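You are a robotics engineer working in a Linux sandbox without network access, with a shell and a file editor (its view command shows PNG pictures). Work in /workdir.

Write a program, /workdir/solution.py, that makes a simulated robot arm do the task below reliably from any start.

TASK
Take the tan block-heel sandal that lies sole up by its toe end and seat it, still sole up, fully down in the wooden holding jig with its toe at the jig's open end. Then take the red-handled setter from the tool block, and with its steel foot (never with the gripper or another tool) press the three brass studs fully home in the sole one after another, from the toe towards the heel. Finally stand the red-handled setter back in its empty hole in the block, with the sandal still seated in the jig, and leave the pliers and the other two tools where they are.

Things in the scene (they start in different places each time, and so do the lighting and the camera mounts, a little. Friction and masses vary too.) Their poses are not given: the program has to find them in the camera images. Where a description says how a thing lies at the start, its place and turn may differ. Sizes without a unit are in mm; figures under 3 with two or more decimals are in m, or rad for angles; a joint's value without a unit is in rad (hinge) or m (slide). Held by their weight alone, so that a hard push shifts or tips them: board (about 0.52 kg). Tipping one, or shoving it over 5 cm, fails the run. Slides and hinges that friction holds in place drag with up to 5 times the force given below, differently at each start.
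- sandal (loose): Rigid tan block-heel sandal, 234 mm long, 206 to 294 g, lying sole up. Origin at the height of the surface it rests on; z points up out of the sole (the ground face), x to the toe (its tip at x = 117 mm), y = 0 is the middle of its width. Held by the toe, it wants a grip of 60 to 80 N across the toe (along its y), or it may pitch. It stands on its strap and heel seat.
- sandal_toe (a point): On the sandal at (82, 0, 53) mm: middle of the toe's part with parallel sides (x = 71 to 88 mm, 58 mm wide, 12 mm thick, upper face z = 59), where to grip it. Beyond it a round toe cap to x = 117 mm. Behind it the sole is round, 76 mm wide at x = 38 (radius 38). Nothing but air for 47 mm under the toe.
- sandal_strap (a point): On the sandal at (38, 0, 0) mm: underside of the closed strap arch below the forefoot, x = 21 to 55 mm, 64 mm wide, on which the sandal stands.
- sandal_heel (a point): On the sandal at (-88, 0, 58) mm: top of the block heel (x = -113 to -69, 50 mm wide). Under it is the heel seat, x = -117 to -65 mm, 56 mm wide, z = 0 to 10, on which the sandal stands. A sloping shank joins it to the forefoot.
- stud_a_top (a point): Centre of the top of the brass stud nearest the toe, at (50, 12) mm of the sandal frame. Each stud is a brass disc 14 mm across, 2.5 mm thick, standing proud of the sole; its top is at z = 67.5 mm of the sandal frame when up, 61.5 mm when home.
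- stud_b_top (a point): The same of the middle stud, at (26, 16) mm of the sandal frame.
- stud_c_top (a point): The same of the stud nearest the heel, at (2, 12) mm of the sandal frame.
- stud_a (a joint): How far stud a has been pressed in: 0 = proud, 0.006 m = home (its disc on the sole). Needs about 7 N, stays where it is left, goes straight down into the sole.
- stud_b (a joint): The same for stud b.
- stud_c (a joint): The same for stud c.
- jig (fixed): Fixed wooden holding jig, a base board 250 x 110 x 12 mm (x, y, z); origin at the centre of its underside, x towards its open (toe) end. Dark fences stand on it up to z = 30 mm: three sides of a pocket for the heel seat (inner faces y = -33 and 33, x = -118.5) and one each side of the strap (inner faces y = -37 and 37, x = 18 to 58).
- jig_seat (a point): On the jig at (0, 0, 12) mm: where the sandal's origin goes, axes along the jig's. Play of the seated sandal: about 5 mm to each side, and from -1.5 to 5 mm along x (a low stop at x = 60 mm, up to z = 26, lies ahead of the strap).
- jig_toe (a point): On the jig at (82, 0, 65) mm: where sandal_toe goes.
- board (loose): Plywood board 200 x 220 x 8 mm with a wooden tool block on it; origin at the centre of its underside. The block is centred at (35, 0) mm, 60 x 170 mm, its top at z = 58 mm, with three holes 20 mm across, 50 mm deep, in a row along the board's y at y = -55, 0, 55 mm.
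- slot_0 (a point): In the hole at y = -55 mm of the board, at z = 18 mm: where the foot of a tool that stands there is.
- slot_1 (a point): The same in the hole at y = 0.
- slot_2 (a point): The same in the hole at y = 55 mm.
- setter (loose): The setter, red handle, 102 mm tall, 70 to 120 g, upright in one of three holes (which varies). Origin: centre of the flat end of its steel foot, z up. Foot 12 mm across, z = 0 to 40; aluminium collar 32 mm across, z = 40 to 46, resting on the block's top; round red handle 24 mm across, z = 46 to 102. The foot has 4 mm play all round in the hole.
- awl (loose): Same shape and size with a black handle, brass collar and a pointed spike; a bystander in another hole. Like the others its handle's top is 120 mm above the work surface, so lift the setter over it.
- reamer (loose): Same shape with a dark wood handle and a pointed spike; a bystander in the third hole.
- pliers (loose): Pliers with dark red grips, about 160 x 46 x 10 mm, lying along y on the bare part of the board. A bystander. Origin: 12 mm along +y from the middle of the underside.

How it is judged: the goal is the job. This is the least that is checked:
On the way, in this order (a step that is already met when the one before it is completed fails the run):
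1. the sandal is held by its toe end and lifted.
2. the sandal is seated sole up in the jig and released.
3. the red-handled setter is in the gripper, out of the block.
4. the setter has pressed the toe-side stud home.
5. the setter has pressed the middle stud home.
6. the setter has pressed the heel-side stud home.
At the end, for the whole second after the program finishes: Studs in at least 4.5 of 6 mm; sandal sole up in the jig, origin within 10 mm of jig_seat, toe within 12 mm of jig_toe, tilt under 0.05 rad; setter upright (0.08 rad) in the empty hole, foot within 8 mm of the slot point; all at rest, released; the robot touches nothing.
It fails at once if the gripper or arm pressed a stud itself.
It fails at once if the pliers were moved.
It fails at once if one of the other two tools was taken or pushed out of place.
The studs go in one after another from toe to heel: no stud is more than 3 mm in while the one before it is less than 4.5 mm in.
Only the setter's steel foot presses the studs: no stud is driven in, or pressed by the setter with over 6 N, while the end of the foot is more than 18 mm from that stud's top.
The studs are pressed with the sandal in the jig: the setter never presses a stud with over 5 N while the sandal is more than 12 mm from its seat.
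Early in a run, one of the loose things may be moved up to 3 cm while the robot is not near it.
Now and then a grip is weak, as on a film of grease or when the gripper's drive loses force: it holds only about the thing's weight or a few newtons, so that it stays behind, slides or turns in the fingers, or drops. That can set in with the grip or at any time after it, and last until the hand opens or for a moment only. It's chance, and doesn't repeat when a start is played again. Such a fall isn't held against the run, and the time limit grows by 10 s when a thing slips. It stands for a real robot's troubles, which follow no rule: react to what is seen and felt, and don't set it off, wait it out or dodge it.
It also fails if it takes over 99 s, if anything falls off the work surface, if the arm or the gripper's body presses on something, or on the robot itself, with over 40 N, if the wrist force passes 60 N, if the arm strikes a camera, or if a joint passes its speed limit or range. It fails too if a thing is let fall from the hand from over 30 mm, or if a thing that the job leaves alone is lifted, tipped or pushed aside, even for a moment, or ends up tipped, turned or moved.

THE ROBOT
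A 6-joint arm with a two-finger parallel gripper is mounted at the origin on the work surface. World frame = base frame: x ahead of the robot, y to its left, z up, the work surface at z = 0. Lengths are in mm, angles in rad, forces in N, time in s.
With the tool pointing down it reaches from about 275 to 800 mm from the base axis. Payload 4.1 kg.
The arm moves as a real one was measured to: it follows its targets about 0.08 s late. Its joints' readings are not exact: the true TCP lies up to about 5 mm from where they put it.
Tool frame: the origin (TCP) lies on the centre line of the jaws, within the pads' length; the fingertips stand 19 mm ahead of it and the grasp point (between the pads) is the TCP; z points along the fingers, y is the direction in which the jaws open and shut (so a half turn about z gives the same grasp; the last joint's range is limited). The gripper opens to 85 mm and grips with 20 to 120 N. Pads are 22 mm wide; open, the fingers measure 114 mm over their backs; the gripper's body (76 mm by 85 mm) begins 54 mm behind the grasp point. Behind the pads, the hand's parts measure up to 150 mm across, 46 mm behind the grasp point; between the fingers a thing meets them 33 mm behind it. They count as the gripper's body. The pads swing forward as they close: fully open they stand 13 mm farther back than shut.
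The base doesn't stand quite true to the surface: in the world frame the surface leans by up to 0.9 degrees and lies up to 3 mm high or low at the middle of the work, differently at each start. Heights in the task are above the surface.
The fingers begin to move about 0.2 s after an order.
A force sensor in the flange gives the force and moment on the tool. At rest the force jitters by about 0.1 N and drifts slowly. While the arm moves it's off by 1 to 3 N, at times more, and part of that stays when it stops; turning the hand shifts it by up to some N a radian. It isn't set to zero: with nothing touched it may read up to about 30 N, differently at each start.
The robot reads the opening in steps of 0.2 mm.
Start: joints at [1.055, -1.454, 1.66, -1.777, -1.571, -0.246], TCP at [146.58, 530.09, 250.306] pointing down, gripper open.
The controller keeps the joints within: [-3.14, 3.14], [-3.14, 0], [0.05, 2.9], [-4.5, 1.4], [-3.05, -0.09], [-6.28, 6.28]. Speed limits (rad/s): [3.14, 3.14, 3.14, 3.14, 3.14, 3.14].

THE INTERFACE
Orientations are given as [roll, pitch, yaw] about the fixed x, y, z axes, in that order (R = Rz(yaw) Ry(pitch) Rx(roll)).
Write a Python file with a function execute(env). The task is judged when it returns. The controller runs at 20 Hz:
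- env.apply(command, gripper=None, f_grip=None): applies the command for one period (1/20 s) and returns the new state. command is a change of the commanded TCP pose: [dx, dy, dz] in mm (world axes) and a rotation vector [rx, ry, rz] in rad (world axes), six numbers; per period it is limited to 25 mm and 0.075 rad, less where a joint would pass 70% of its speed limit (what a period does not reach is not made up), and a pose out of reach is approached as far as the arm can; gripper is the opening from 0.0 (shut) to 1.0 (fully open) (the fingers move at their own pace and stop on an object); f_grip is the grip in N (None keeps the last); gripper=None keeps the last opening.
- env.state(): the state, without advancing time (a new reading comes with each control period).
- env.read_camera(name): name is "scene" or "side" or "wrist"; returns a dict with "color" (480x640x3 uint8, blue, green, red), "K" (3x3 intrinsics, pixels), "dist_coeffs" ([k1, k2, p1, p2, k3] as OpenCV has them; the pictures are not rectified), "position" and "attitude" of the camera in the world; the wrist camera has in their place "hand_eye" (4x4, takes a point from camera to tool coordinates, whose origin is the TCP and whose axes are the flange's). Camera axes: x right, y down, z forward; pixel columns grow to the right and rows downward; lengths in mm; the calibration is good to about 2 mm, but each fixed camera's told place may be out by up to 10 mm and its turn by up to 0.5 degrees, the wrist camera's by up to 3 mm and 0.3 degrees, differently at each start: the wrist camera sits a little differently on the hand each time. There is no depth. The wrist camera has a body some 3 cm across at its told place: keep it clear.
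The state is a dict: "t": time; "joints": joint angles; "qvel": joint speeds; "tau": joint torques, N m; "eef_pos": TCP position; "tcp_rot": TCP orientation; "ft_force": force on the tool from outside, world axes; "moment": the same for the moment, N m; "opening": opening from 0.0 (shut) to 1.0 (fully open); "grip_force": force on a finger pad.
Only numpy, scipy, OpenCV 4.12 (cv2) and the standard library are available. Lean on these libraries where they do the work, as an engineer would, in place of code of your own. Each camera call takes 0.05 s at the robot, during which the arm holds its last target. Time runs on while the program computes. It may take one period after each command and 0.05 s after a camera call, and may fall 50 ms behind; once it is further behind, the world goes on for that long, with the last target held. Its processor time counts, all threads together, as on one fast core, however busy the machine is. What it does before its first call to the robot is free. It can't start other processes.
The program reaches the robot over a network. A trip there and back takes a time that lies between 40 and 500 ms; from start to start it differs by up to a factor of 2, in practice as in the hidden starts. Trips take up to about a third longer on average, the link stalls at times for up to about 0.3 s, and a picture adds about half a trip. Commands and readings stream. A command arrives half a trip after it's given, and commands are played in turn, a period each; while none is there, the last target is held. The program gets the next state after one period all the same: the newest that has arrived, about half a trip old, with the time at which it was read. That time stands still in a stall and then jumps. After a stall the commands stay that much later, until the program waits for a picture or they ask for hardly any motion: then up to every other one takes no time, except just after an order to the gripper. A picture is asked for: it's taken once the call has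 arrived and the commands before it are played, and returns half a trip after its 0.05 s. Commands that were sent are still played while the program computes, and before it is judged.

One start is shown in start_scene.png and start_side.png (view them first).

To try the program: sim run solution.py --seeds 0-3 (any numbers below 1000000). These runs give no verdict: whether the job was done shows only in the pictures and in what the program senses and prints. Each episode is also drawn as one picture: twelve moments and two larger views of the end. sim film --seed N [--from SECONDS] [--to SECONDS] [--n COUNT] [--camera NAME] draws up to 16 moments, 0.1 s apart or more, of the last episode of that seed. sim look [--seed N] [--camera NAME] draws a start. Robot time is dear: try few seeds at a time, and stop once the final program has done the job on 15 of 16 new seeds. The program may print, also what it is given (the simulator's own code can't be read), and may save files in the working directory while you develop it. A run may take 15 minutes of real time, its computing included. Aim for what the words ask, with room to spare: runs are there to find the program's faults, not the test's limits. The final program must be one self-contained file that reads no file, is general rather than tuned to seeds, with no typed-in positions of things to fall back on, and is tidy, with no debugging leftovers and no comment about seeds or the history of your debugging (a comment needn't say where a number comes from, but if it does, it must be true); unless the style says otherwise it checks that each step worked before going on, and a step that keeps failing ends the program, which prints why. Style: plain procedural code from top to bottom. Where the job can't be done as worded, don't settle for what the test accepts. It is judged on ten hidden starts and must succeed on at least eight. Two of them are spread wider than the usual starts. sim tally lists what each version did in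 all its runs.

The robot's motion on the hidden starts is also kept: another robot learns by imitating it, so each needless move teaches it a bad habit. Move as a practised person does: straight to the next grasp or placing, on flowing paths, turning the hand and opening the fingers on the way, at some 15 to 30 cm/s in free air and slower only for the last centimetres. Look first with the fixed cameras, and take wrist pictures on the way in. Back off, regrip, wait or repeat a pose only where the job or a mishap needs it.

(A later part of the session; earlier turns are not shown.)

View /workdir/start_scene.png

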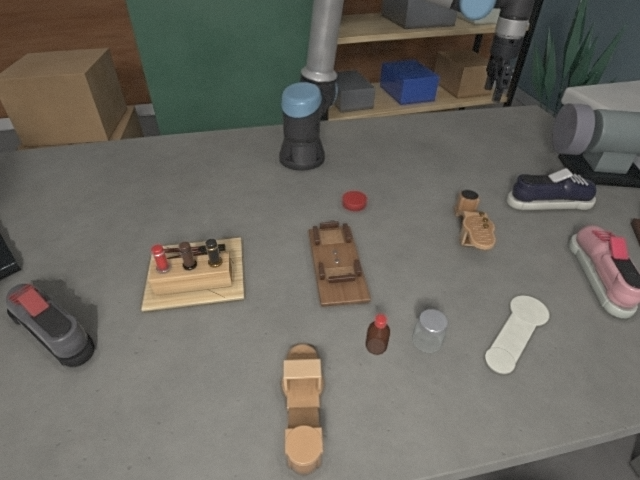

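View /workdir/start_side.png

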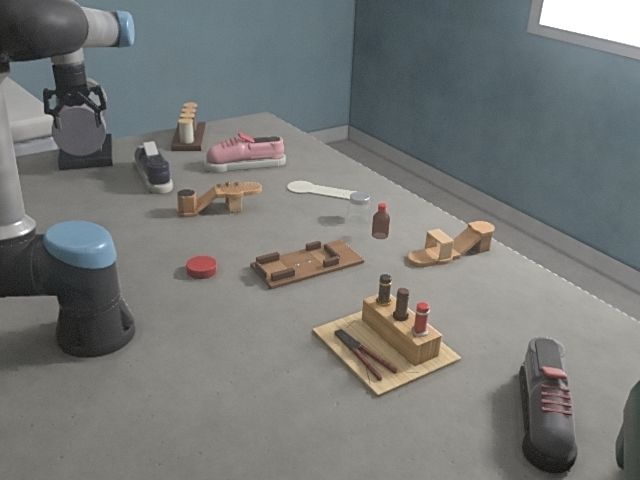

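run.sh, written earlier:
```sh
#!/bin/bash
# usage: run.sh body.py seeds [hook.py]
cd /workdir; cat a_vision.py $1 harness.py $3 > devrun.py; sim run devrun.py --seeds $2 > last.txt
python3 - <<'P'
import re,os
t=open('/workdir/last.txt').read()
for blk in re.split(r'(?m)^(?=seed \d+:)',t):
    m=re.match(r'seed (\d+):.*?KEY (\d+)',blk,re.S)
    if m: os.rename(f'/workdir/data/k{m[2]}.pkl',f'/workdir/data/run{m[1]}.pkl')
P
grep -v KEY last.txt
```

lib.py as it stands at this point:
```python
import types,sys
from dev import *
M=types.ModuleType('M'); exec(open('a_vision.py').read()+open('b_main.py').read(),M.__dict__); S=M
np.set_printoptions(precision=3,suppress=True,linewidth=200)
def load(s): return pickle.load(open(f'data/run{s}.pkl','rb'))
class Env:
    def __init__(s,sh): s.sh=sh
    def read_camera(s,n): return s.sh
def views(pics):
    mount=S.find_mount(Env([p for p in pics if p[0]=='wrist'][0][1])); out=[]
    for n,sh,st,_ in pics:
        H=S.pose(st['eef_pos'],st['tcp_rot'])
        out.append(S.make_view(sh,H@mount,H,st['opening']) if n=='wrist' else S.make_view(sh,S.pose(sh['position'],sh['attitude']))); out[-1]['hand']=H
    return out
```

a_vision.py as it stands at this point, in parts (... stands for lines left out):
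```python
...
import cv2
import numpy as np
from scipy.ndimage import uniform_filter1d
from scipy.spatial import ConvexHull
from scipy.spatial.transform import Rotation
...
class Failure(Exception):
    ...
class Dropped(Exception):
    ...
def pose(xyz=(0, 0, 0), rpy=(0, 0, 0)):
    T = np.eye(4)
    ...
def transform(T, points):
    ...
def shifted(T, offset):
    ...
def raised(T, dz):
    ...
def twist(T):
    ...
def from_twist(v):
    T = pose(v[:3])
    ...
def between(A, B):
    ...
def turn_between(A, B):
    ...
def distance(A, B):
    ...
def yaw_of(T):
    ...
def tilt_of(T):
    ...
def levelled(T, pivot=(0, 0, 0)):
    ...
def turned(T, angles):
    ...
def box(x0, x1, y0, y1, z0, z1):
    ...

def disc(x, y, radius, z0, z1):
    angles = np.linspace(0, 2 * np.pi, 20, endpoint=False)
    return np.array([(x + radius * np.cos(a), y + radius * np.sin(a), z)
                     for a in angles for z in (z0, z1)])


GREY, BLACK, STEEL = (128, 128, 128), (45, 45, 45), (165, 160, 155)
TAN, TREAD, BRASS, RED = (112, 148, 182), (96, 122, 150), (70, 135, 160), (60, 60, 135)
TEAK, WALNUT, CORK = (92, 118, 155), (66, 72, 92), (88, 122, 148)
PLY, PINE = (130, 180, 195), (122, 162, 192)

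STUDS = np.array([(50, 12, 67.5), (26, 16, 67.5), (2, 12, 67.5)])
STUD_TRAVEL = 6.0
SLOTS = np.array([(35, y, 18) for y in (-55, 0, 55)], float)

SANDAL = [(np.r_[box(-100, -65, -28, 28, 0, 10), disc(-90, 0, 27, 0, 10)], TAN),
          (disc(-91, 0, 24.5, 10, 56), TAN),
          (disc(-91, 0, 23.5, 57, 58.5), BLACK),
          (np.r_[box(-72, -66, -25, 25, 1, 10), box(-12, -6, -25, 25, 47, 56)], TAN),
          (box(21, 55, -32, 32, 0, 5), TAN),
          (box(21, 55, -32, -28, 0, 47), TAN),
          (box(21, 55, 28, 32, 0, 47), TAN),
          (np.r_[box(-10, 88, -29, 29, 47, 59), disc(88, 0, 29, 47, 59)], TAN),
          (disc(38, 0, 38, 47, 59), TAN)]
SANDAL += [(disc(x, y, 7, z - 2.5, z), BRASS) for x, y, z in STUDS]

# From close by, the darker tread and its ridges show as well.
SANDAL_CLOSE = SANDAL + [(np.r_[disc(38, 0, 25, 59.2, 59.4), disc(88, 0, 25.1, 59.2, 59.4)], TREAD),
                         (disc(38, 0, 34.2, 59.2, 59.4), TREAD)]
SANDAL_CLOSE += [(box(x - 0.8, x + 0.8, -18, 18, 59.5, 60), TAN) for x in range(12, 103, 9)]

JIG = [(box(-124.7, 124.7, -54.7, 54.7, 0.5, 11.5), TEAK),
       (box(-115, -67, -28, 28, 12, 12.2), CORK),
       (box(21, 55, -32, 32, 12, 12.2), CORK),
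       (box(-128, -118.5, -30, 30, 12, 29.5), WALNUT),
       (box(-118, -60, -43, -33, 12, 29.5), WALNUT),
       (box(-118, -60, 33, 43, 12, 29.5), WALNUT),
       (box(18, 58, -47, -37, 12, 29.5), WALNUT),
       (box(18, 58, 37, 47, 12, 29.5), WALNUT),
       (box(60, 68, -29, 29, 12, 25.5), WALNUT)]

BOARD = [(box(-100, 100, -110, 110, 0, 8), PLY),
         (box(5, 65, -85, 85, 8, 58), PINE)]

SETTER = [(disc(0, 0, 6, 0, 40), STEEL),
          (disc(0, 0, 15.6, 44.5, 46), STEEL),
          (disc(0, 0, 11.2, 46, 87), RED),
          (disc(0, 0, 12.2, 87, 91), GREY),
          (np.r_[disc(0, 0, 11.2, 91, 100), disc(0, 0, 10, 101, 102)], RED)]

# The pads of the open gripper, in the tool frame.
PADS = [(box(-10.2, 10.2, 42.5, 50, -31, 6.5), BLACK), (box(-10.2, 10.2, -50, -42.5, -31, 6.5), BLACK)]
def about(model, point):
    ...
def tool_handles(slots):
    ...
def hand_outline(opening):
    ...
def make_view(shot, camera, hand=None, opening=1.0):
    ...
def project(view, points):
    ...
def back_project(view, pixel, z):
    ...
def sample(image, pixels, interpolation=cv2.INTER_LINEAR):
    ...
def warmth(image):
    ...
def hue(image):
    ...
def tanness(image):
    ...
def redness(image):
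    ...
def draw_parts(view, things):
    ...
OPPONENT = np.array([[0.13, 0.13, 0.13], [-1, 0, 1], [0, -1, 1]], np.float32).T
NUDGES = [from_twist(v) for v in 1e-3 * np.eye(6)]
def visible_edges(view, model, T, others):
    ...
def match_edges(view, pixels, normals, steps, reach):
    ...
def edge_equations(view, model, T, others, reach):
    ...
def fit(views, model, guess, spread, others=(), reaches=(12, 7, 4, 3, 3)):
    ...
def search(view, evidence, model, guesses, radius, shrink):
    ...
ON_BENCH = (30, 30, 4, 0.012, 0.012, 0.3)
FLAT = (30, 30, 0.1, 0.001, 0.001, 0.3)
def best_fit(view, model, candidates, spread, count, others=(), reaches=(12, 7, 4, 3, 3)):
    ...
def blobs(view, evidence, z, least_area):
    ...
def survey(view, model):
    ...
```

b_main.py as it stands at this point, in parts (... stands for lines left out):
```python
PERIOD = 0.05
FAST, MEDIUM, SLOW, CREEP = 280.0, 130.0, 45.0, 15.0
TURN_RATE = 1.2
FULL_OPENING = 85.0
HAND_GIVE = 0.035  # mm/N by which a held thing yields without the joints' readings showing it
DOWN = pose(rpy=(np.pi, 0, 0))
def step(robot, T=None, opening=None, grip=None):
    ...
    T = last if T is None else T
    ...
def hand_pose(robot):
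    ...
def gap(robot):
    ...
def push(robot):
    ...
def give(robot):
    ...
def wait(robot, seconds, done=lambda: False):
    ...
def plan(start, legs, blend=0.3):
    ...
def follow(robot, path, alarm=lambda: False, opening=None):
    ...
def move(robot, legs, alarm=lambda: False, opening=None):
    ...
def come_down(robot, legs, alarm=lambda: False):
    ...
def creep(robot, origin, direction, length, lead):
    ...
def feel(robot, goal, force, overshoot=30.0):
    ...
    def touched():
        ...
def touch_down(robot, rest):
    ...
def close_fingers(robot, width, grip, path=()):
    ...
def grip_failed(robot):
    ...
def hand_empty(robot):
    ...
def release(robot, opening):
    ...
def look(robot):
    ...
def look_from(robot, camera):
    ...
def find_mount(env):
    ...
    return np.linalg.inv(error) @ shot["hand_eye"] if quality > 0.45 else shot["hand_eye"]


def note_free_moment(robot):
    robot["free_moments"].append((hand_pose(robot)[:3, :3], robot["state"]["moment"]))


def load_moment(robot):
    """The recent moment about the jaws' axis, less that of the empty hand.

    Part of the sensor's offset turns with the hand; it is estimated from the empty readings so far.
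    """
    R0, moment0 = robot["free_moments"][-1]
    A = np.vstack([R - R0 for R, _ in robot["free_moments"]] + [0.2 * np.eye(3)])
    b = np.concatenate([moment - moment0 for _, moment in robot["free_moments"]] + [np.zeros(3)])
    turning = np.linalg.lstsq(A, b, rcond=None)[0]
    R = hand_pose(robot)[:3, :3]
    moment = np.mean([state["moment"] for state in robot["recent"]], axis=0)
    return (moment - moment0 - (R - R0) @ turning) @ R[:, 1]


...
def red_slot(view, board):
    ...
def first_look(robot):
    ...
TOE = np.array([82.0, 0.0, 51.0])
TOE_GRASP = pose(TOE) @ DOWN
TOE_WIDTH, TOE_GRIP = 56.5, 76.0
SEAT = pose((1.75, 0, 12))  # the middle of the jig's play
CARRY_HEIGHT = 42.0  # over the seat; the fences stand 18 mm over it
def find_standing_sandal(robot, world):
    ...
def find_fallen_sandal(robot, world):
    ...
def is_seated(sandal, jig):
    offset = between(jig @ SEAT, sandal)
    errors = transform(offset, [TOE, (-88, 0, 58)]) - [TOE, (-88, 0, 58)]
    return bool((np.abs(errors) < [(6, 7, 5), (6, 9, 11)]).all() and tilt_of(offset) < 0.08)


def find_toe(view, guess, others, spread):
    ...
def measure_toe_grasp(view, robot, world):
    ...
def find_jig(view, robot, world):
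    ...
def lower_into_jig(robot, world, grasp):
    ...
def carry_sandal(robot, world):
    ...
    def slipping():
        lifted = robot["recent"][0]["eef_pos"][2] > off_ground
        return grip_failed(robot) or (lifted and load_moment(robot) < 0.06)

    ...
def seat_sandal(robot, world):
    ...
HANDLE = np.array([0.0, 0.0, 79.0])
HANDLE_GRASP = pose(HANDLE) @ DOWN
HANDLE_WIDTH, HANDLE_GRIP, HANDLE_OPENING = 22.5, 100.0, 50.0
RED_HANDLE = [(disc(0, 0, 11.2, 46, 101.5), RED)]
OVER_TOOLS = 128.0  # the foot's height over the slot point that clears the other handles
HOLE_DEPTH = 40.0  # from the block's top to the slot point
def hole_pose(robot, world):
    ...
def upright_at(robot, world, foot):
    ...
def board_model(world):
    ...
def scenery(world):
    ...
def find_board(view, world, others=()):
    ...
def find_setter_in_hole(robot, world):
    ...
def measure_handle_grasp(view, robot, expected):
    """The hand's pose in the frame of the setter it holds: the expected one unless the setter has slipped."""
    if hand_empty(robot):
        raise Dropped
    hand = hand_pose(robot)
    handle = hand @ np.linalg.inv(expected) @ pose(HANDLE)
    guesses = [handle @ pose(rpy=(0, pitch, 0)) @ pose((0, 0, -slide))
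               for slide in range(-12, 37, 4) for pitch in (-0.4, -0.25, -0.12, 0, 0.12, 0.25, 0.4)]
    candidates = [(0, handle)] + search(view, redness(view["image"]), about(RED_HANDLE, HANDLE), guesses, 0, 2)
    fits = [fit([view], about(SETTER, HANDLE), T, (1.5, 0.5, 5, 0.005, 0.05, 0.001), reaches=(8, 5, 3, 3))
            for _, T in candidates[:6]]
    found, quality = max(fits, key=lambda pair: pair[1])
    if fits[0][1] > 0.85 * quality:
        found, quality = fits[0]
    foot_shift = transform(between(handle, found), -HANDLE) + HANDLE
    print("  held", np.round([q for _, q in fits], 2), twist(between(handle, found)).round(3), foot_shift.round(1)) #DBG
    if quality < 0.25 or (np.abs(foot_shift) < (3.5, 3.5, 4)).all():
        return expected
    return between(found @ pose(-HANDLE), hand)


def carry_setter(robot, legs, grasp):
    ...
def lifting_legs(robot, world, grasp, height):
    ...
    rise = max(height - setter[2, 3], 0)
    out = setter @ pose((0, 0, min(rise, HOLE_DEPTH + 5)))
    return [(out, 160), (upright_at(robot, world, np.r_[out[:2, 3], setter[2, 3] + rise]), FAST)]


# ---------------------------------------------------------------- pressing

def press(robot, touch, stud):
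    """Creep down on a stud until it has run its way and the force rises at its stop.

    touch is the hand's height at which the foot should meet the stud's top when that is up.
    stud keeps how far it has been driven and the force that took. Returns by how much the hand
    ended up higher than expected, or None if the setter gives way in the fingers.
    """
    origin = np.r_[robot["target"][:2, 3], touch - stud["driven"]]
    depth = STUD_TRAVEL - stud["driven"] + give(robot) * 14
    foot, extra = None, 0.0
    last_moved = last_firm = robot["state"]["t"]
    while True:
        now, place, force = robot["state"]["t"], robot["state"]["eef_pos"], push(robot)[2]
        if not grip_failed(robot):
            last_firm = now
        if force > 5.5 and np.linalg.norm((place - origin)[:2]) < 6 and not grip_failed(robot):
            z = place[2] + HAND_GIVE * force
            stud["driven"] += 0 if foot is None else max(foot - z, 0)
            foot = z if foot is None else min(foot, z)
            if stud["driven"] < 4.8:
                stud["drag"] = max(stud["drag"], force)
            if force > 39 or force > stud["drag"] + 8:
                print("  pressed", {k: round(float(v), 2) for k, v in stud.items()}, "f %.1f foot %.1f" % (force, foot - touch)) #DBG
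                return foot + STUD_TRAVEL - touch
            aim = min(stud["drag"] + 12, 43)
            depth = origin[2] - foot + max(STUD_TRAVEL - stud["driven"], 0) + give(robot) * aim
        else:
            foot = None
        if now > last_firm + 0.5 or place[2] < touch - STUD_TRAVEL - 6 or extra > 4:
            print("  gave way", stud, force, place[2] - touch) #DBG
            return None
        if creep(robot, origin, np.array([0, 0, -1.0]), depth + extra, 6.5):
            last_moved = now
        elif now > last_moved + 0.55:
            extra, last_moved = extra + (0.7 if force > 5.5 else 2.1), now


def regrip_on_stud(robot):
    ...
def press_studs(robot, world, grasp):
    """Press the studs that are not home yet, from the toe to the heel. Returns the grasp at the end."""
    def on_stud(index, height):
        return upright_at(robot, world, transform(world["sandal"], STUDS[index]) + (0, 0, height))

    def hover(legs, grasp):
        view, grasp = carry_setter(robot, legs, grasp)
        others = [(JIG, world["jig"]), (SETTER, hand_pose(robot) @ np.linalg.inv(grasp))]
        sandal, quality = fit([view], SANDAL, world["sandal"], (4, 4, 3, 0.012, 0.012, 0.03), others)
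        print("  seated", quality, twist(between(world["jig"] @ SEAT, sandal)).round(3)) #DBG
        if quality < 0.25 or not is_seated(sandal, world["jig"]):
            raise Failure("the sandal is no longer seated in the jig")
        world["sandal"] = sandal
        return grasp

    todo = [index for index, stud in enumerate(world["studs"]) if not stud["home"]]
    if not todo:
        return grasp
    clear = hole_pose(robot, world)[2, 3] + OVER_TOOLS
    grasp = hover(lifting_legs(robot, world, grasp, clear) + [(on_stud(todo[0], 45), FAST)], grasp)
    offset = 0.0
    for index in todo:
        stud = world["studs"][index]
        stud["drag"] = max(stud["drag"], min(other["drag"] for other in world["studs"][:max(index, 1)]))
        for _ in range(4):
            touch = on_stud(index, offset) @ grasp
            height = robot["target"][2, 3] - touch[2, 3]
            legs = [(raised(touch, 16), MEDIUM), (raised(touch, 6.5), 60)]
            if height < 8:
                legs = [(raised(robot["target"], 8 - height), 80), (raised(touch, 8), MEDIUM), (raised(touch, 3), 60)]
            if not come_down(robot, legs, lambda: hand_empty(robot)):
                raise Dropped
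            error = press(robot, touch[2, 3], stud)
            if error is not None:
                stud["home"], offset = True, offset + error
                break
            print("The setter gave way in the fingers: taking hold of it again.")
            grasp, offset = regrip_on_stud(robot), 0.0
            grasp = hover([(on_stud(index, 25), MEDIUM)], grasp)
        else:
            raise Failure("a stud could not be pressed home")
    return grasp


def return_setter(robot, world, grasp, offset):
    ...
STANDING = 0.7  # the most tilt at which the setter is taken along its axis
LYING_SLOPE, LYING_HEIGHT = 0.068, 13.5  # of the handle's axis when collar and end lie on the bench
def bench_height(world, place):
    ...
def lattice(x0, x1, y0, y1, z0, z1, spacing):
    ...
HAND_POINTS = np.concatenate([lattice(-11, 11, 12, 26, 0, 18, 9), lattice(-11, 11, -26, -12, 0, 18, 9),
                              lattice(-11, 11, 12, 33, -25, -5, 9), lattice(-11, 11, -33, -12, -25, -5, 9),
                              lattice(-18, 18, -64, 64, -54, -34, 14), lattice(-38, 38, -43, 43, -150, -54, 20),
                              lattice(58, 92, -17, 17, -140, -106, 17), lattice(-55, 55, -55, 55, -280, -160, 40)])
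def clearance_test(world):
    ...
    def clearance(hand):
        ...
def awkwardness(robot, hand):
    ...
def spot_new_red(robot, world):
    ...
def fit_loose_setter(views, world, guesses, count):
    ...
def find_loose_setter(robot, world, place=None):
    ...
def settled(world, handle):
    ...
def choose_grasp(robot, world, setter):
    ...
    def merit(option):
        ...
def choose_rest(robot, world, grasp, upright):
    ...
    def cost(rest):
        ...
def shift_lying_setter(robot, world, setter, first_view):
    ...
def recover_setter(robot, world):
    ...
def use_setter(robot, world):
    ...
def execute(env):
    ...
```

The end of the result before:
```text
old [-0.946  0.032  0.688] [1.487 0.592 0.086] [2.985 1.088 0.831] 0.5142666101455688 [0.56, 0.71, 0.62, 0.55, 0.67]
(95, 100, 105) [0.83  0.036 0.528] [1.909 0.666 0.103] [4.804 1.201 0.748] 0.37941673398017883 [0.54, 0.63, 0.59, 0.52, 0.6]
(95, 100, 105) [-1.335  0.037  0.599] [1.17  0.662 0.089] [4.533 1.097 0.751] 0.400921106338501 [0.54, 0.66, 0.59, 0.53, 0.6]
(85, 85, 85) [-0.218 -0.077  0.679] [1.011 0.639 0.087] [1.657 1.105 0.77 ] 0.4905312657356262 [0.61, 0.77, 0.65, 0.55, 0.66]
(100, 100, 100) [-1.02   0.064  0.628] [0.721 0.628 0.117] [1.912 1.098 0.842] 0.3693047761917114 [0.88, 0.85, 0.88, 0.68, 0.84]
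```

```bash
cd /workdir; python3 - <<'E'
s=open('a_vision.py').read()
s=s.replace("(165, 160, 155)","(88, 88, 88)").replace("disc(0, 0, 6, 0, 40), STEEL","disc(0, 0, 5.9, 0, 40), STEEL").replace("disc(0, 0, 15.6, 44.5, 46), STEEL","disc(0, 0, 15.7, 40, 46), STEEL")
open('a_vision.py','w').write(s)
s=open('b_main.py').read()
def rep(a,b):
    global s
    assert s.count(a)==1,(s.count(a),a); s=s.replace(a,b)
rep("return grip_failed(robot) or (lifted and load_moment(robot) < 0.06)","return grip_failed(robot) or (lifted and moving_evenly(robot) and load_moment(robot) < 0.05)")
rep('''def load_moment(robot):''','''def moving_evenly(robot):
    """Whether the recent readings are free of the hand's own inertia."""
    states = robot["recent"]
    speeds = [(b["eef_pos"] - a["eef_pos"])[:2] / (b["t"] - a["t"]) for a, b in zip(states, states[1:]) if b["t"] > a["t"]]
    return len(states) == 1 or (len(speeds) == 3 and np.linalg.norm(speeds[-1] - speeds[0]) < 25)


def load_moment(robot):''')
rep("[(6, 7, 5), (6, 9, 11)]","[(6, 7, 7), (6, 9, 11)]")
rep("(3.5, 3.5, 4)","(3.5, 3.5, 3.5)")
rep("    offset = 0.0\n    for index","    offset = EARLY_TOUCH\n    for index")
rep("grasp, offset = regrip_on_stud(robot), 0.0","grasp, offset = regrip_on_stud(robot), EARLY_TOUCH")
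rep("legs = [(raised(touch, 16), MEDIUM), (raised(touch, 6.5), 60)]","legs = [(raised(touch, 14), MEDIUM), (raised(touch, 4.5), 60)]")
rep("def press(robot","EARLY_TOUCH = 3.5  # the foot meets the first stud about this much sooner than the pictures say\n\n\ndef press(robot")
open('b_main.py','w').write(s)
E
source mk.sh; F='survey|mount|  board|  jig|printed|drawn|standing'
mk 100 110 6 27; ./run.sh b_main.py 2-2 hook.py | grep -vE "$F"; mk 100 200 6 27; ./run.sh b_main.py 6-7 hook.py | grep -vE "$F"
```

```text
seed 2: ran (85.34 s, 3.42 s of it while the program computed)
  peaks (forces smoothed over 0.04 s; joint_speed as a share of its limit): {'wrist_N': 35.65, 'joint_speed': 0.44}
      sandal 0.79106516 0.6057782173156738 [22.119  3.632  3.794  0.008  0.002  0.015]
      toe 0.5511823 [-1.729 -0.316 -2.837 -0.001  0.008  0.016] 0.279
      seat push 4.2 dz 0.1
      released 0.47138098 [-0.699 -0.339  0.78   0.001  0.005  0.004]
    HOOK drop at [504. -54. 215.] 13.2583
    The setter slipped from the fingers: looking for it.
      loose [0.4  0.65 0.62 0.35 0.28 0.21 0.36 0.41] [0.77, 0.74, 0.73] [365.3  15.4  15.2] [-0.36   0.932 -0.047]
      loose [0.4  0.36 0.58 0.68 0.29 0.27 0.36 0.42] [0.77, 0.73, 0.73] [365.9  15.9  14.6] [-0.359  0.932 -0.055]
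      grasp [ 6.    0.   74.    2.89  0.   -1.22] lean 0.80 room 2.5
      two views 0.43855903 [ 6.258 -0.51  -3.578  0.005 -0.11   0.   ] [366.6  12.8  21. ] [-0.359  0.919 -0.164]
      grasp [ 6.    0.   74.    2.89  0.   -1.22] lean 0.80 room 1.6
      loose [0.4  0.36 0.6  0.66 0.27 0.29 0.36 0.4 ] [0.77, 0.73, 0.73] [366.5  16.9  14.2] [-0.356  0.933 -0.058]
      loose [0.43 0.36 0.6  0.66 0.3  0.22 0.35 0.4 ] [0.77, 0.73, 0.73] [366.7  16.2  15. ] [-0.357  0.933 -0.05 ]
      grasp [ 6.    0.   74.    2.89  0.   -1.22] lean 0.80 room 2.9
      two views 0.43699393 [ 5.698 -0.517 -3.494  0.006 -0.113 -0.   ] [367.4  13.   20.9] [-0.359  0.919 -0.162]
      grasp [ 6.    0.   74.    2.89  0.   -1.22] lean 0.80 room 1.1
      loose [0.42 0.34 0.61 0.65 0.29 0.22 0.36 0.4 ] [0.77, 0.75, 0.74] [367.2  17.5  14.5] [-0.355  0.934 -0.03 ]
      loose [0.38 0.36 0.59 0.65 0.28 0.26 0.36 0.39] [0.77, 0.74, 0.74] [367.5  16.5  14.3] [-0.355  0.933 -0.054]
      grasp [ 6.    0.   74.    2.89  0.   -1.22] lean 0.80 room 2.3
      two views 0.44009745 [ 6.37  -0.49  -3.72   0.006 -0.119  0.   ] [368.2  13.2  20.9] [-0.356  0.919 -0.171]
      grasp [ 6.    0.   82.    2.76  0.   -1.51] lean 1.00 room 7.5
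      loose [0.41 0.36 0.62 0.66 0.31 0.18 0.35 0.37] [0.77, 0.73, 0.73] [367.9  17.2  14.7] [-0.358  0.932 -0.056]
      loose [0.38 0.59 0.36 0.65 0.28 0.29 0.36 0.39] [0.77, 0.74, 0.73] [368.1  16.6  14.5] [-0.359  0.932 -0.061]
      grasp [ 6.    0.   74.    2.89  0.   -1.22] lean 0.80 room 1.9
      two views 0.43373686 [ 6.529 -0.53  -3.776  0.006 -0.117 -0.   ] [368.8  13.3  21.2] [-0.359  0.916 -0.177]
      grasp [ 6.    0.   82.    2.76  0.   -1.51] lean 1.00 room 7.9
      held [0.22 0.45 0.15 0.18 0.63 0.63] [ 0.675 -0.229  4.632 -0.004  0.256  0.   ] [-19.3  -0.5   7.2]
      loose [0.26 0.26 0.3  0.3  0.41 0.24 0.28 0.24] [0.64, 0.64, 0.6] [ 279.4 -180.    13. ] [-0.226  0.969 -0.103]
      loose [0.35 0.67 0.29 0.21 0.19 0.52 0.3  0.38] [0.79, 0.75, 0.72] [ 282.1 -188.6   13.9] [-0.228  0.972 -0.063]
      loose [0.35 0.66 0.25 0.29 0.26 0.18 0.4  0.5 ] [0.8, 0.78, 0.72] [ 282.2 -189.2   13.8] [-0.229  0.971 -0.061]
      grasp [ 8.    0.   65.    2.22  0.   -2.22] lean 1.57 room 6.6
      two views 0.6476135 [-2.044 -0.47  -0.297  0.001 -0.025  0.   ] [ 281.8 -189.7   11.8] [-0.23   0.969 -0.086]
      grasp [ 8.    0.   65.    2.22  0.   -2.22] lean 1.57 room 4.2
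      held [0.56 0.27 0.22 0.39 0.38 0.27] [-0.236 -0.11   0.152 -0.001  0.034  0.   ] [-2.9 -0.2  0.2]
    Stopped: the fallen setter could not be stood up
1 run
seed 6: stopped at 54.64 s: the arm or the gripper's body pressed on something with over 40 N (54.64 s, 2.14 s of it while the program computed)
  peaks (forces smoothed over 0.04 s; joint_speed as a share of its limit): {'wrist_N': 26.29, 'joint_speed': 0.49}
      sandal 0.82728404 0.642717182636261 [ 2.657  0.912  0.397  0.006 -0.007 -0.005]
      toe 0.49453717 [-1.183  0.182 -2.453  0.001  0.036  0.009] 0.211
      seat push 4.0 dz 0.1
      released 0.41515326 [-1.664 -1.184  3.306  0.002  0.031  0.013]
    HOOK drop at [551. -73. 210.] 14.1667
    The setter slipped from the fingers: looking for it.
      loose [0.52 0.34 0.28 0.23 0.36 0.2  0.29 0.25] [0.73, 0.73, 0.69] [573.6 120.9  17.8] [ 0.304  0.933 -0.192]
      loose [0.33 0.54 0.27 0.34 0.25 0.21 0.24 0.25] [0.73, 0.73, 0.69] [573.3 121.6  13.8] [ 0.284  0.946 -0.155]
      grasp [ 6.    0.   74.    2.89  0.   -1.22] lean 0.80 room 1.1
      two views 0.30116382 [ 3.26  -0.916 -2.059  0.006 -0.051  0.   ] [572.  120.4  17.3] [ 0.276  0.939 -0.206]
      grasp [ 6.    0.   82.    2.89  0.   -1.22] lean 0.80 room 3.6
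      held [0.37 0.45 0.58 0.2  0.28 0.23] [ 1.026  0.013 -6.547 -0.    -0.175 -0.   ] [14.8 -0.  -5.3]
      loose [0.3  0.42 0.25 0.34 0.53 0.32 0.29 0.45] [0.78, 0.77, 0.77] [485.5 136.9  22.1] [ 0.883 -0.398  0.249]
      loose [0.43 0.42 0.31 0.32 0.62 0.46 0.64 0.46] [0.77, 0.76, 0.76] [484.6 137.9  16.7] [ 0.928 -0.361 -0.092]
      grasp [ 6.    0.   82.    2.89  0.   -1.22] lean 0.80 room 2.6
      two views 0.4921272 [ 1.142  0.476 -0.194 -0.001 -0.016 -0.   ] [484.3 137.5  17.9] [ 0.926 -0.362 -0.108]
      grasp [ 6.    0.   82.    2.89  0.   -1.22] lean 0.80 room 1.4
      held [0.44 0.67 0.12 0.4  0.16 0.19] [-0.92   0.17  -4.648  0.001 -0.084  0.   ] [ 5.7  0.3 -4.4]
      loose [0.45 0.35 0.33 0.25 0.32 0.54 0.29 0.13] [0.83, 0.77, 0.76] [291.7 221.1  21.5] [-0.875  0.437  0.211]
      loose [0.48 0.42 0.45 0.67 0.27 0.29 0.41 0.27] [0.81, 0.79, 0.77] [294.  219.5  16.4] [-0.909  0.409 -0.079]
      grasp [ 6.    0.   82.    2.89  0.   -1.22] lean 0.80 room 2.1
seed 7: ran (52.01 s, 1.49 s of it while the program computed)
  peaks (forces smoothed over 0.04 s; joint_speed as a share of its limit): {'wrist_N': 29.87, 'joint_speed': 0.54}
      sandal 0.7472427 0.626632034778595 [17.816 -1.907  4.335  0.009 -0.002  0.011]
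      toe 0.6018781 [-1.474 -0.422 -2.682 -0.001  0.01   0.024] 0.31
      seat push 8.1 dz 0.6
      released 0.5115935 [-0.056 -1.006  1.38   0.008  0.     0.018]
    HOOK drop at [468. -77. 210.] 14.8167
    The setter slipped from the fingers: looking for it.
      loose [0.36 0.4  0.65 0.56 0.29 0.26 0.31 0.16] [0.8, 0.8, 0.8] [517.2 176.9  19.6] [-0.01  -0.998 -0.066]
      loose [0.42 0.66 0.38 0.54 0.3  0.25 0.2  0.33] [0.8, 0.8, 0.79] [517.  176.3  20.4] [-0.011 -0.997 -0.07 ]
      grasp [ 6.    0.   74.    2.89  0.   -1.22] lean 0.80 room 7.5
      two views 0.51358277 [ 0.37  -0.323 -1.254 -0.007  0.024  0.   ] [517.3 177.6  20.9] [-0.018 -0.999 -0.046]
      grasp [ 6.    0.   74.    2.89  0.   -1.22] lean 0.80 room 7.7
      held [0.79 0.12 0.22 0.29 0.42 0.79] [ 0.206  0.049  1.706  0.001 -0.029 -0.   ] [2.5 0.1 1.7]
      loose [0.67 0.5  0.81 0.54 0.2  0.44 0.4  0.37] [0.78, 0.74, 0.73] [599.6 152.7  85.2] [0.081 0.224 0.971]
      grasp [ 0.    0.   79.    3.14  0.    0.  ] lean 0.00 room 50.0
      held [0.3  0.69 0.71 0.38 0.56 0.72] [ 1.859  0.089 -4.006  0.003 -0.27   0.   ] [23.   0.3 -1.1]
      seated 0.71228874 [ 0.59  -1.359 -2.334  0.001 -0.008 -0.004]
      pressed {'driven': 5.89, 'drag': 12.23, 'home': 0.0} f 23.2 foot -8.1
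      pressed {'driven': 5.3, 'drag': 12.27, 'home': 0.0} f 26.2 foot -1.3
      pressed {'driven': 6.0, 'drag': 12.23, 'home': 0.0} f 23.9 foot -6.2
      held [0.65 0.62 0.31 0.3  0.65 0.36] [ 1.12  -0.228 -4.149 -0.001  0.003  0.   ] [ 0.9 -0.3 -4.1]
      place-pick [-456.878   10.841   94.017   -0.007   -0.019   -0.018]
    Done: the sandal is seated, its studs are home and the setter is back in its hole.
2 run
```

```bash
cd /workdir; ls; wc -l a_vision.py b_main.py; cat a_vision.py
```

```bash
cd /workdir; sed -n 1,420p b_main.py
```

```bash
cd /workdir; sed -n '421,$p' b_main.py; cat run.sh mk.sh harness.py
```

```text
a_vision.py
b_main.py
b_probe.py
data
dev.py
devrun.py
dips.py
harness.py
hook.py
hook_cal.py
hook_drop.tmpl
last.txt
lib.py
log0.txt
m_scene.png
m_side.png
mk.sh
out.txt
pics
probe0.py
probe1.py
run.sh
show.py
start_scene.png
start_side.png
t1.py
t10.py
t11.py
t12.py
t13.py
t14.py
t15.py
t16.py
t17.py
t18.py
t19.py
t2.py
t20.py
t21.py
t3.py
t4.py
t5.py
t6.py
t7.py
t8.py
t9.py
v.png
v2.png
w
  375 a_vision.py
  858 b_main.py
 1233 total
"""Seat a sandal in its jig, press its three studs home with the setter, put the setter back.

Lengths are in mm, angles in rad, forces in N. Poses are 4x4 matrices.
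Things are found by matching shape models to the pictures: roughly with a fixed camera,
exactly with the wrist camera on the way in.
"""
import cv2
import numpy as np
from scipy.ndimage import uniform_filter1d
from scipy.spatial import ConvexHull
from scipy.spatial.transform import Rotation

cv2.setNumThreads(1)


class Failure(Exception):
    """A step could not be done."""


class Dropped(Exception):
    """The setter is no longer in the fingers."""


# ---------------------------------------------------------------- poses

def pose(xyz=(0, 0, 0), rpy=(0, 0, 0)):
    T = np.eye(4)
    T[:3, :3] = Rotation.from_euler("xyz", rpy).as_matrix()
    T[:3, 3] = xyz
    return T


def transform(T, points):
    return np.asarray(points, float) @ T[:3, :3].T + T[:3, 3]


def shifted(T, offset):
    return pose(offset) @ T


def raised(T, dz):
    return shifted(T, (0, 0, dz))


def twist(T):
    """Translation and rotation vector of a pose."""
    return np.r_[T[:3, 3], Rotation.from_matrix(T[:3, :3]).as_rotvec()]


def from_twist(v):
    T = pose(v[:3])
    T[:3, :3] = Rotation.from_rotvec(v[3:]).as_matrix()
    return T


def between(A, B):
    """Pose B in the frame of pose A."""
    return np.linalg.inv(A) @ B


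def turn_between(A, B):
    return np.linalg.norm(twist(between(A, B))[3:])


def distance(A, B):
    return np.linalg.norm(A[:3, 3] - B[:3, 3])


def yaw_of(T):
    return np.arctan2(T[1, 0], T[0, 0])


def tilt_of(T):
    return np.arccos(np.clip(T[2, 2], -1, 1))


def levelled(T, pivot=(0, 0, 0)):
    """The pose with its tilt taken out about one of its points."""
    return pose(transform(T, pivot), (0, 0, yaw_of(T))) @ pose(np.negative(pivot))


def turned(T, angles):
    """The pose turned about its own z by each of the angles."""
    return [T @ pose(rpy=(0, 0, angle)) for angle in angles]


# ---------------------------------------------------------------- shape models
# A model is a list of convex parts: (vertices, BGR colour with the bench's grey at 128).

def box(x0, x1, y0, y1, z0, z1):
    return np.array([(x, y, z) for x in (x0, x1) for y in (y0, y1) for z in (z0, z1)], float)


def disc(x, y, radius, z0, z1):
    angles = np.linspace(0, 2 * np.pi, 20, endpoint=False)
    return np.array([(x + radius * np.cos(a), y + radius * np.sin(a), z)
                     for a in angles for z in (z0, z1)])


GREY, BLACK, STEEL = (128, 128, 128), (45, 45, 45), (88, 88, 88)
TAN, TREAD, BRASS, RED = (112, 148, 182), (96, 122, 150), (70, 135, 160), (60, 60, 135)
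TEAK, WALNUT, CORK = (92, 118, 155), (66, 72, 92), (88, 122, 148)
PLY, PINE = (130, 180, 195), (122, 162, 192)

STUDS = np.array([(50, 12, 67.5), (26, 16, 67.5), (2, 12, 67.5)])
STUD_TRAVEL = 6.0
SLOTS = np.array([(35, y, 18) for y in (-55, 0, 55)], float)

SANDAL = [(np.r_[box(-100, -65, -28, 28, 0, 10), disc(-90, 0, 27, 0, 10)], TAN),
          (disc(-91, 0, 24.5, 10, 56), TAN),
          (disc(-91, 0, 23.5, 57, 58.5), BLACK),
          (np.r_[box(-72, -66, -25, 25, 1, 10), box(-12, -6, -25, 25, 47, 56)], TAN),
          (box(21, 55, -32, 32, 0, 5), TAN),
          (box(21, 55, -32, -28, 0, 47), TAN),
          (box(21, 55, 28, 32, 0, 47), TAN),
          (np.r_[box(-10, 88, -29, 29, 47, 59), disc(88, 0, 29, 47, 59)], TAN),
          (disc(38, 0, 38, 47, 59), TAN)]
SANDAL += [(disc(x, y, 7, z - 2.5, z), BRASS) for x, y, z in STUDS]

# From close by, the darker tread and its ridges show as well.
SANDAL_CLOSE = SANDAL + [(np.r_[disc(38, 0, 25, 59.2, 59.4), disc(88, 0, 25.1, 59.2, 59.4)], TREAD),
                         (disc(38, 0, 34.2, 59.2, 59.4), TREAD)]
SANDAL_CLOSE += [(box(x - 0.8, x + 0.8, -18, 18, 59.5, 60), TAN) for x in range(12, 103, 9)]

JIG = [(box(-124.7, 124.7, -54.7, 54.7, 0.5, 11.5), TEAK),
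       (box(-115, -67, -28, 28, 12, 12.2), CORK),
       (box(21, 55, -32, 32, 12, 12.2), CORK),
       (box(-128, -118.5, -30, 30, 12, 29.5), WALNUT),
       (box(-118, -60, -43, -33, 12, 29.5), WALNUT),
       (box(-118, -60, 33, 43, 12, 29.5), WALNUT),
       (box(18, 58, -47, -37, 12, 29.5), WALNUT),
       (box(18, 58, 37, 47, 12, 29.5), WALNUT),
       (box(60, 68, -29, 29, 12, 25.5), WALNUT)]

BOARD = [(box(-100, 100, -110, 110, 0, 8), PLY),
         (box(5, 65, -85, 85, 8, 58), PINE)]

SETTER = [(disc(0, 0, 5.9, 0, 40), STEEL),
          (disc(0, 0, 15.7, 40, 46), STEEL),
          (disc(0, 0, 11.2, 46, 87), RED),
          (disc(0, 0, 12.2, 87, 91), GREY),
          (np.r_[disc(0, 0, 11.2, 91, 100), disc(0, 0, 10, 101, 102)], RED)]

# The pads of the open gripper, in the tool frame.
PADS = [(box(-10.2, 10.2, 42.5, 50, -31, 6.5), BLACK), (box(-10.2, 10.2, -50, -42.5, -31, 6.5), BLACK)]


def about(model, point):
    """The model with its origin moved to a point."""
    return [(vertices - point, colour) for vertices, colour in model]


def tool_handles(slots):
    return [(disc(x, y, 12.5, 58, 120), BLACK) for x, y, _ in slots]


def hand_outline(opening):
    """Convex pieces, in the tool frame, that cover what the wrist camera sees of the hand."""
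    gap, tip = 42.5 * opening, 19 - 13 * opening ** 2
    pieces = [box(-30, 13, -34, 34, -70, -52)]
    for side in (np.array([1, 1, 1]), np.array([1, -1, 1])):
        pieces.append(side * box(-12, 12.5, gap - 1, gap + 16, tip - 40, tip + 1))
        pieces.append(side * np.r_[box(-14, 15, gap - 2, gap + 22, tip - 50, tip - 36),
                                   box(-14, 14, 12, 75, -70, -52)])
    return pieces


# ---------------------------------------------------------------- pictures

def make_view(shot, camera, hand=None, opening=1.0):
    """A rectified, white-balanced picture with its camera's pose and a mask of the hand."""
    maps = cv2.initUndistortRectifyMap(shot["K"], shot["dist_coeffs"], None, shot["K"],
                                       (640, 480), cv2.CV_16SC2)
    image = cv2.remap(shot["color"], *maps, cv2.INTER_LINEAR, borderMode=cv2.BORDER_REPLICATE)
    image = cv2.GaussianBlur(image.astype(np.float32), (0, 0), 0.7)
    few = image[::8, ::8].reshape(-1, 3)
    bench = few[(np.ptp(few, axis=1) < 0.2 * few.max(axis=1)) & (few.mean(axis=1) > 0.7 * np.median(few))]
    image = cv2.transform(image, np.diag(128 / np.median(bench, axis=0)))
    view = {"image": image, "K": shot["K"], "camera": camera, "from_world": np.linalg.inv(camera),
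            "hidden": np.zeros((480, 640), np.uint8)}
    cv2.rectangle(view["hidden"], (0, 0), (639, 479), 1, 8)
    if hand is not None:
        for piece in hand_outline(opening):
            outline = cv2.convexHull(project(view, transform(hand, piece)).astype(np.int32))
            cv2.fillConvexPoly(view["hidden"], outline, 1)
    return view


def project(view, points):
    p = transform(view["from_world"], points) @ view["K"].T
    return p[..., :2] / np.maximum(p[..., 2:], 10.0)


def back_project(view, pixel, z):
    """The point at height z that is seen at a pixel."""
    ray = view["camera"][:3, :3] @ np.linalg.solve(view["K"], [pixel[0], pixel[1], 1.0])
    return view["camera"][:3, 3] + ray * (z - view["camera"][2, 3]) / ray[2]


def sample(image, pixels, interpolation=cv2.INTER_LINEAR):
    return cv2.remap(image, pixels.astype(np.float32), None, interpolation,
                     borderMode=cv2.BORDER_REPLICATE)


def warmth(image):
    """0 for grey things, 1 for wood, leather and red."""
    blue, red = image[..., 0], image[..., 2]
    return np.clip(((red - blue) / (red + blue + 20) - 0.04) / 0.07, 0, 1)


def hue(image):
    """0 for red, 1 for yellow."""
    blue, green, red = cv2.split(cv2.GaussianBlur(image, (0, 0), 1.2))
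    return (green - blue) / (np.maximum(red - blue, 0) + 3)


def tanness(image):
    """1 for the sandal's leather, 0 for the bench and the redder wood of the jig."""
    return warmth(image) * np.clip((hue(image) - 0.40) / 0.06, 0, 1)


def redness(image):
    """1 for red things, 0 for wood, leather and grey things."""
    blue, green, red = image[..., 0], image[..., 1], image[..., 2]
    return np.clip(((red - 2 * green + blue) / (red + green + 40) - 0.06) / 0.08, 0, 1)


def draw_parts(view, things):
    """Paint (model, pose) pairs from the bottom up.

    Returns the picture of part numbers (0 for the bench), the parts' colours, and each part's outline.
    """
    parts = [(transform(T, vertices), colour) for model, T in things for vertices, colour in model]
    heights = [T[2, 3] + T[2, 2] * vertices[:, 2].max() for model, T in things for vertices, _ in model]
    labels = np.zeros((480, 640), np.uint8)
    outlines = [None] * len(parts)
    for i in sorted(range(len(parts)), key=heights.__getitem__):
        pixels = project(view, parts[i][0]).clip(-2000, 2000).astype(np.float32)
        order = cv2.convexHull(pixels, returnPoints=False)[:, 0]
        outlines[i] = order, pixels[order]
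        cv2.fillConvexPoly(labels, np.rint(pixels[order] * 16).astype(np.int32), i + 1, shift=4)
    return labels, np.array([GREY] + [colour for _, colour in parts], np.float32), outlines


# Brightness, which shadows change, counts for less than the two colour differences.
OPPONENT = np.array([[0.13, 0.13, 0.13], [-1, 0, 1], [0, -1, 1]], np.float32).T
NUDGES = [from_twist(v) for v in 1e-3 * np.eye(6)]


def visible_edges(view, model, T, others):
    """Points on the model's visible outlines: place in the model, outward normal, relative colour step."""
    labels, colours, outlines = draw_parts(view, [(model, T)] + list(others))
    points, normals, owners = [], [], []
    for i, (vertices, _) in enumerate(model):
        order, corners = outlines[i]
        sides = np.roll(corners, -1, axis=0) - corners
        lengths = np.linalg.norm(sides, axis=1) + 1e-6
        ends = np.cumsum(lengths)
        along = np.arange(1.5, ends[-1], 3.0)
        k = np.searchsorted(ends, along)
        share = (1 - (ends[k] - along) / lengths[k])[:, None]
        points.append(vertices[order[k]] * (1 - share) + vertices[np.roll(order, -1)[k]] * share)
        normals.append(sides[k, ::-1] * (1, -1) / lengths[k, None])
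        owners.append(np.full(len(k), i + 1))
    points, normals, owners = map(np.concatenate, (points, normals, owners))
    across = project(view, transform(T, points))[:, None] + normals[:, None] * [[-1.5], [2.0]]
    inside, outside = sample(labels, across, cv2.INTER_NEAREST).T
    steps = (colours[outside] - colours[inside]) @ OPPONENT
    keep = ((inside == owners) & (np.linalg.norm(steps, axis=1) > 12)
            & ~sample(view["hidden"], across, cv2.INTER_NEAREST).any(axis=1))
    steps /= (colours[outside] + colours[inside]).mean(axis=1, keepdims=True) / 2 + 15
    return points[keep], normals[keep], steps[keep]


def match_edges(view, pixels, normals, steps, reach):
    """How far along its normal each edge is found, and how clearly (0 to 1)."""
    offsets = np.arange(-reach - 2, reach + 3)
    profile = sample(view["image"], pixels[:, None] + normals[:, None] * offsets[:, None])
    change = (profile[:, 2:] - profile[:, :-2]) @ OPPONENT / (profile.mean(axis=(1, 2), keepdims=True) + 15)
    size = np.linalg.norm(steps, axis=1, keepdims=True)
    response = np.einsum("nkc,nc->nk", change, steps / size) / size
    response *= np.clip(response * size / (np.linalg.norm(change, axis=2) + 1e-6), 0, 1)
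    nearness = 1 - 0.4 * (offsets[2:-2] / reach) ** 2
    best = np.argmax(response[:, 1:-1] * nearness, axis=1) + 1
    before, peak, after = (response[np.arange(len(best)), best + i] for i in (-1, 0, 1))
    fraction = np.clip(0.5 * (after - before) / np.maximum(2 * peak - before - after, 1e-6), -0.5, 0.5)
    return offsets[best + 1] + fraction, np.clip((peak - 0.05) / 0.17, 0, 1)


def edge_equations(view, model, T, others, reach):
    """For each outline point: its offset in pixels, its clarity, and how the pose shifts it."""
    points, normals, steps = visible_edges(view, model, T, others)
    if not len(points):
        return np.zeros(0), np.zeros(0), np.zeros((0, 6))
    pixels = project(view, transform(T, points))
    shifts = [((project(view, transform(T @ nudge, points)) - pixels) * normals).sum(axis=1) / 1e-3
              for nudge in NUDGES]
    return *match_edges(view, pixels, normals, steps, reach), np.array(shifts).T


def fit(views, model, guess, spread, others=(), reaches=(12, 7, 4, 3, 3)):
    """Pull a model's outlines onto the pictures' edges, looking less far for them each round.

    spread is how far the pose may be from the guess, along and about the model's axes.
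    Returns the pose and, as its quality, the share of the outlines that was found.
    """
    T, quality = guess, 0.0
    prior = np.diag(1 / np.square(spread))
    for reach in reaches:
        equations = [edge_equations(view, model, T, others, reach) for view in views]
        offsets, clarity, J = map(np.concatenate, zip(*equations))
        if len(offsets) < 12:
            return T, 0.0
        strayed, change = twist(between(guess, T)), np.zeros(6)
        for scale in (reach, reach / 2, reach / 4, reach / 4):
            weights = clarity / (1 + ((offsets - J @ change) / scale) ** 2) ** 2 / max(2, reach / 2) ** 2
            change = np.linalg.solve(J.T * weights @ J + prior, J.T * weights @ offsets - prior @ strayed)
        T = T @ from_twist(change)
        quality = np.mean(clarity * (np.abs(offsets - J @ change) < 1.3))
    return T, quality


def search(view, evidence, model, guesses, radius, shrink):
    """Slide the model's silhouette, in each guessed pose, over a picture of where it could be.

    radius is in pixels. Returns (score, pose) pairs, the best first; a perfect match scores 1.
    """
    evidence = np.where(view["hidden"] > 0, np.float32(0.3), evidence)
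    small = cv2.resize(evidence, None, fx=1 / shrink, fy=1 / shrink, interpolation=cv2.INTER_AREA)
    margin, r = 200, int(radius / shrink)
    small = cv2.copyMakeBorder(small, *[margin] * 4, cv2.BORDER_CONSTANT, value=0.3)
    found = []
    for T in guesses:
        parts = [transform(T, vertices) for vertices, _ in model]
        outlines = [(project(view, p) + 0.5) / shrink - 0.5 + margin for p in parts]
        low = np.concatenate(outlines).min(axis=0).astype(int) - 4
        high = np.concatenate(outlines).max(axis=0).astype(int) + 5
        if (low < r).any() or (high + r > small.shape[::-1]).any():
            continue
        shape = np.zeros((high - low)[::-1], np.float32)
        for outline in outlines:
            cv2.fillConvexPoly(shape, cv2.convexHull(np.rint((outline - low) * 16).astype(np.int32)), 1, shift=4)
        rim = cv2.dilate(shape, np.ones((5, 5))) - shape
        window = small[low[1] - r:high[1] + r, low[0] - r:high[0] + r]
        scores = cv2.matchTemplate(window, shape / shape.sum() - rim / rim.sum(), cv2.TM_CCORR)
        _, score, _, where = cv2.minMaxLoc(scores)
        middle = np.concatenate(parts).mean(axis=0)
        moved = back_project(view, project(view, middle) + (np.array(where) - r) * shrink, middle[2])
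        found.append((score, shifted(T, moved - middle)))
    return sorted(found, key=lambda pair: -pair[0])


ON_BENCH = (30, 30, 4, 0.012, 0.012, 0.3)
FLAT = (30, 30, 0.1, 0.001, 0.001, 0.3)


def best_fit(view, model, candidates, spread, count, others=(), reaches=(12, 7, 4, 3, 3)):
    """Refine the first few candidates of a search; returns the best pose and its quality."""
    fits = [fit([view], model, T, spread, others, reaches) for _, T in candidates[:count]]
    return max(fits, key=lambda pair: pair[1], default=(None, 0.0))


def blobs(view, evidence, z, least_area):
    """Where the patches of evidence that are within the arm's reach lie."""
    _, _, stats, centres = cv2.connectedComponentsWithStats((evidence > 0.5).astype(np.uint8))
    places = [back_project(view, c, z) for s, c in zip(stats[1:], centres[1:]) if s[4] > least_area]
    return [p for p in places if 230 < np.hypot(p[0], p[1]) < 830 and p[0] > -100]


def survey(view, model):
    """Find a thing that stands anywhere on the bench in a fixed camera's picture."""
    evidence = warmth(view["image"])
    yaws = np.linspace(-np.pi, np.pi, 24, endpoint=False)
    guesses = [pose((p[0], p[1], 0), (0, 0, yaw)) for p in blobs(view, evidence, 25, 700) for yaw in yaws]
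    return best_fit(view, model, search(view, evidence, model, guesses, 60, 3), FLAT, 6, reaches=(6, 4, 3))
```

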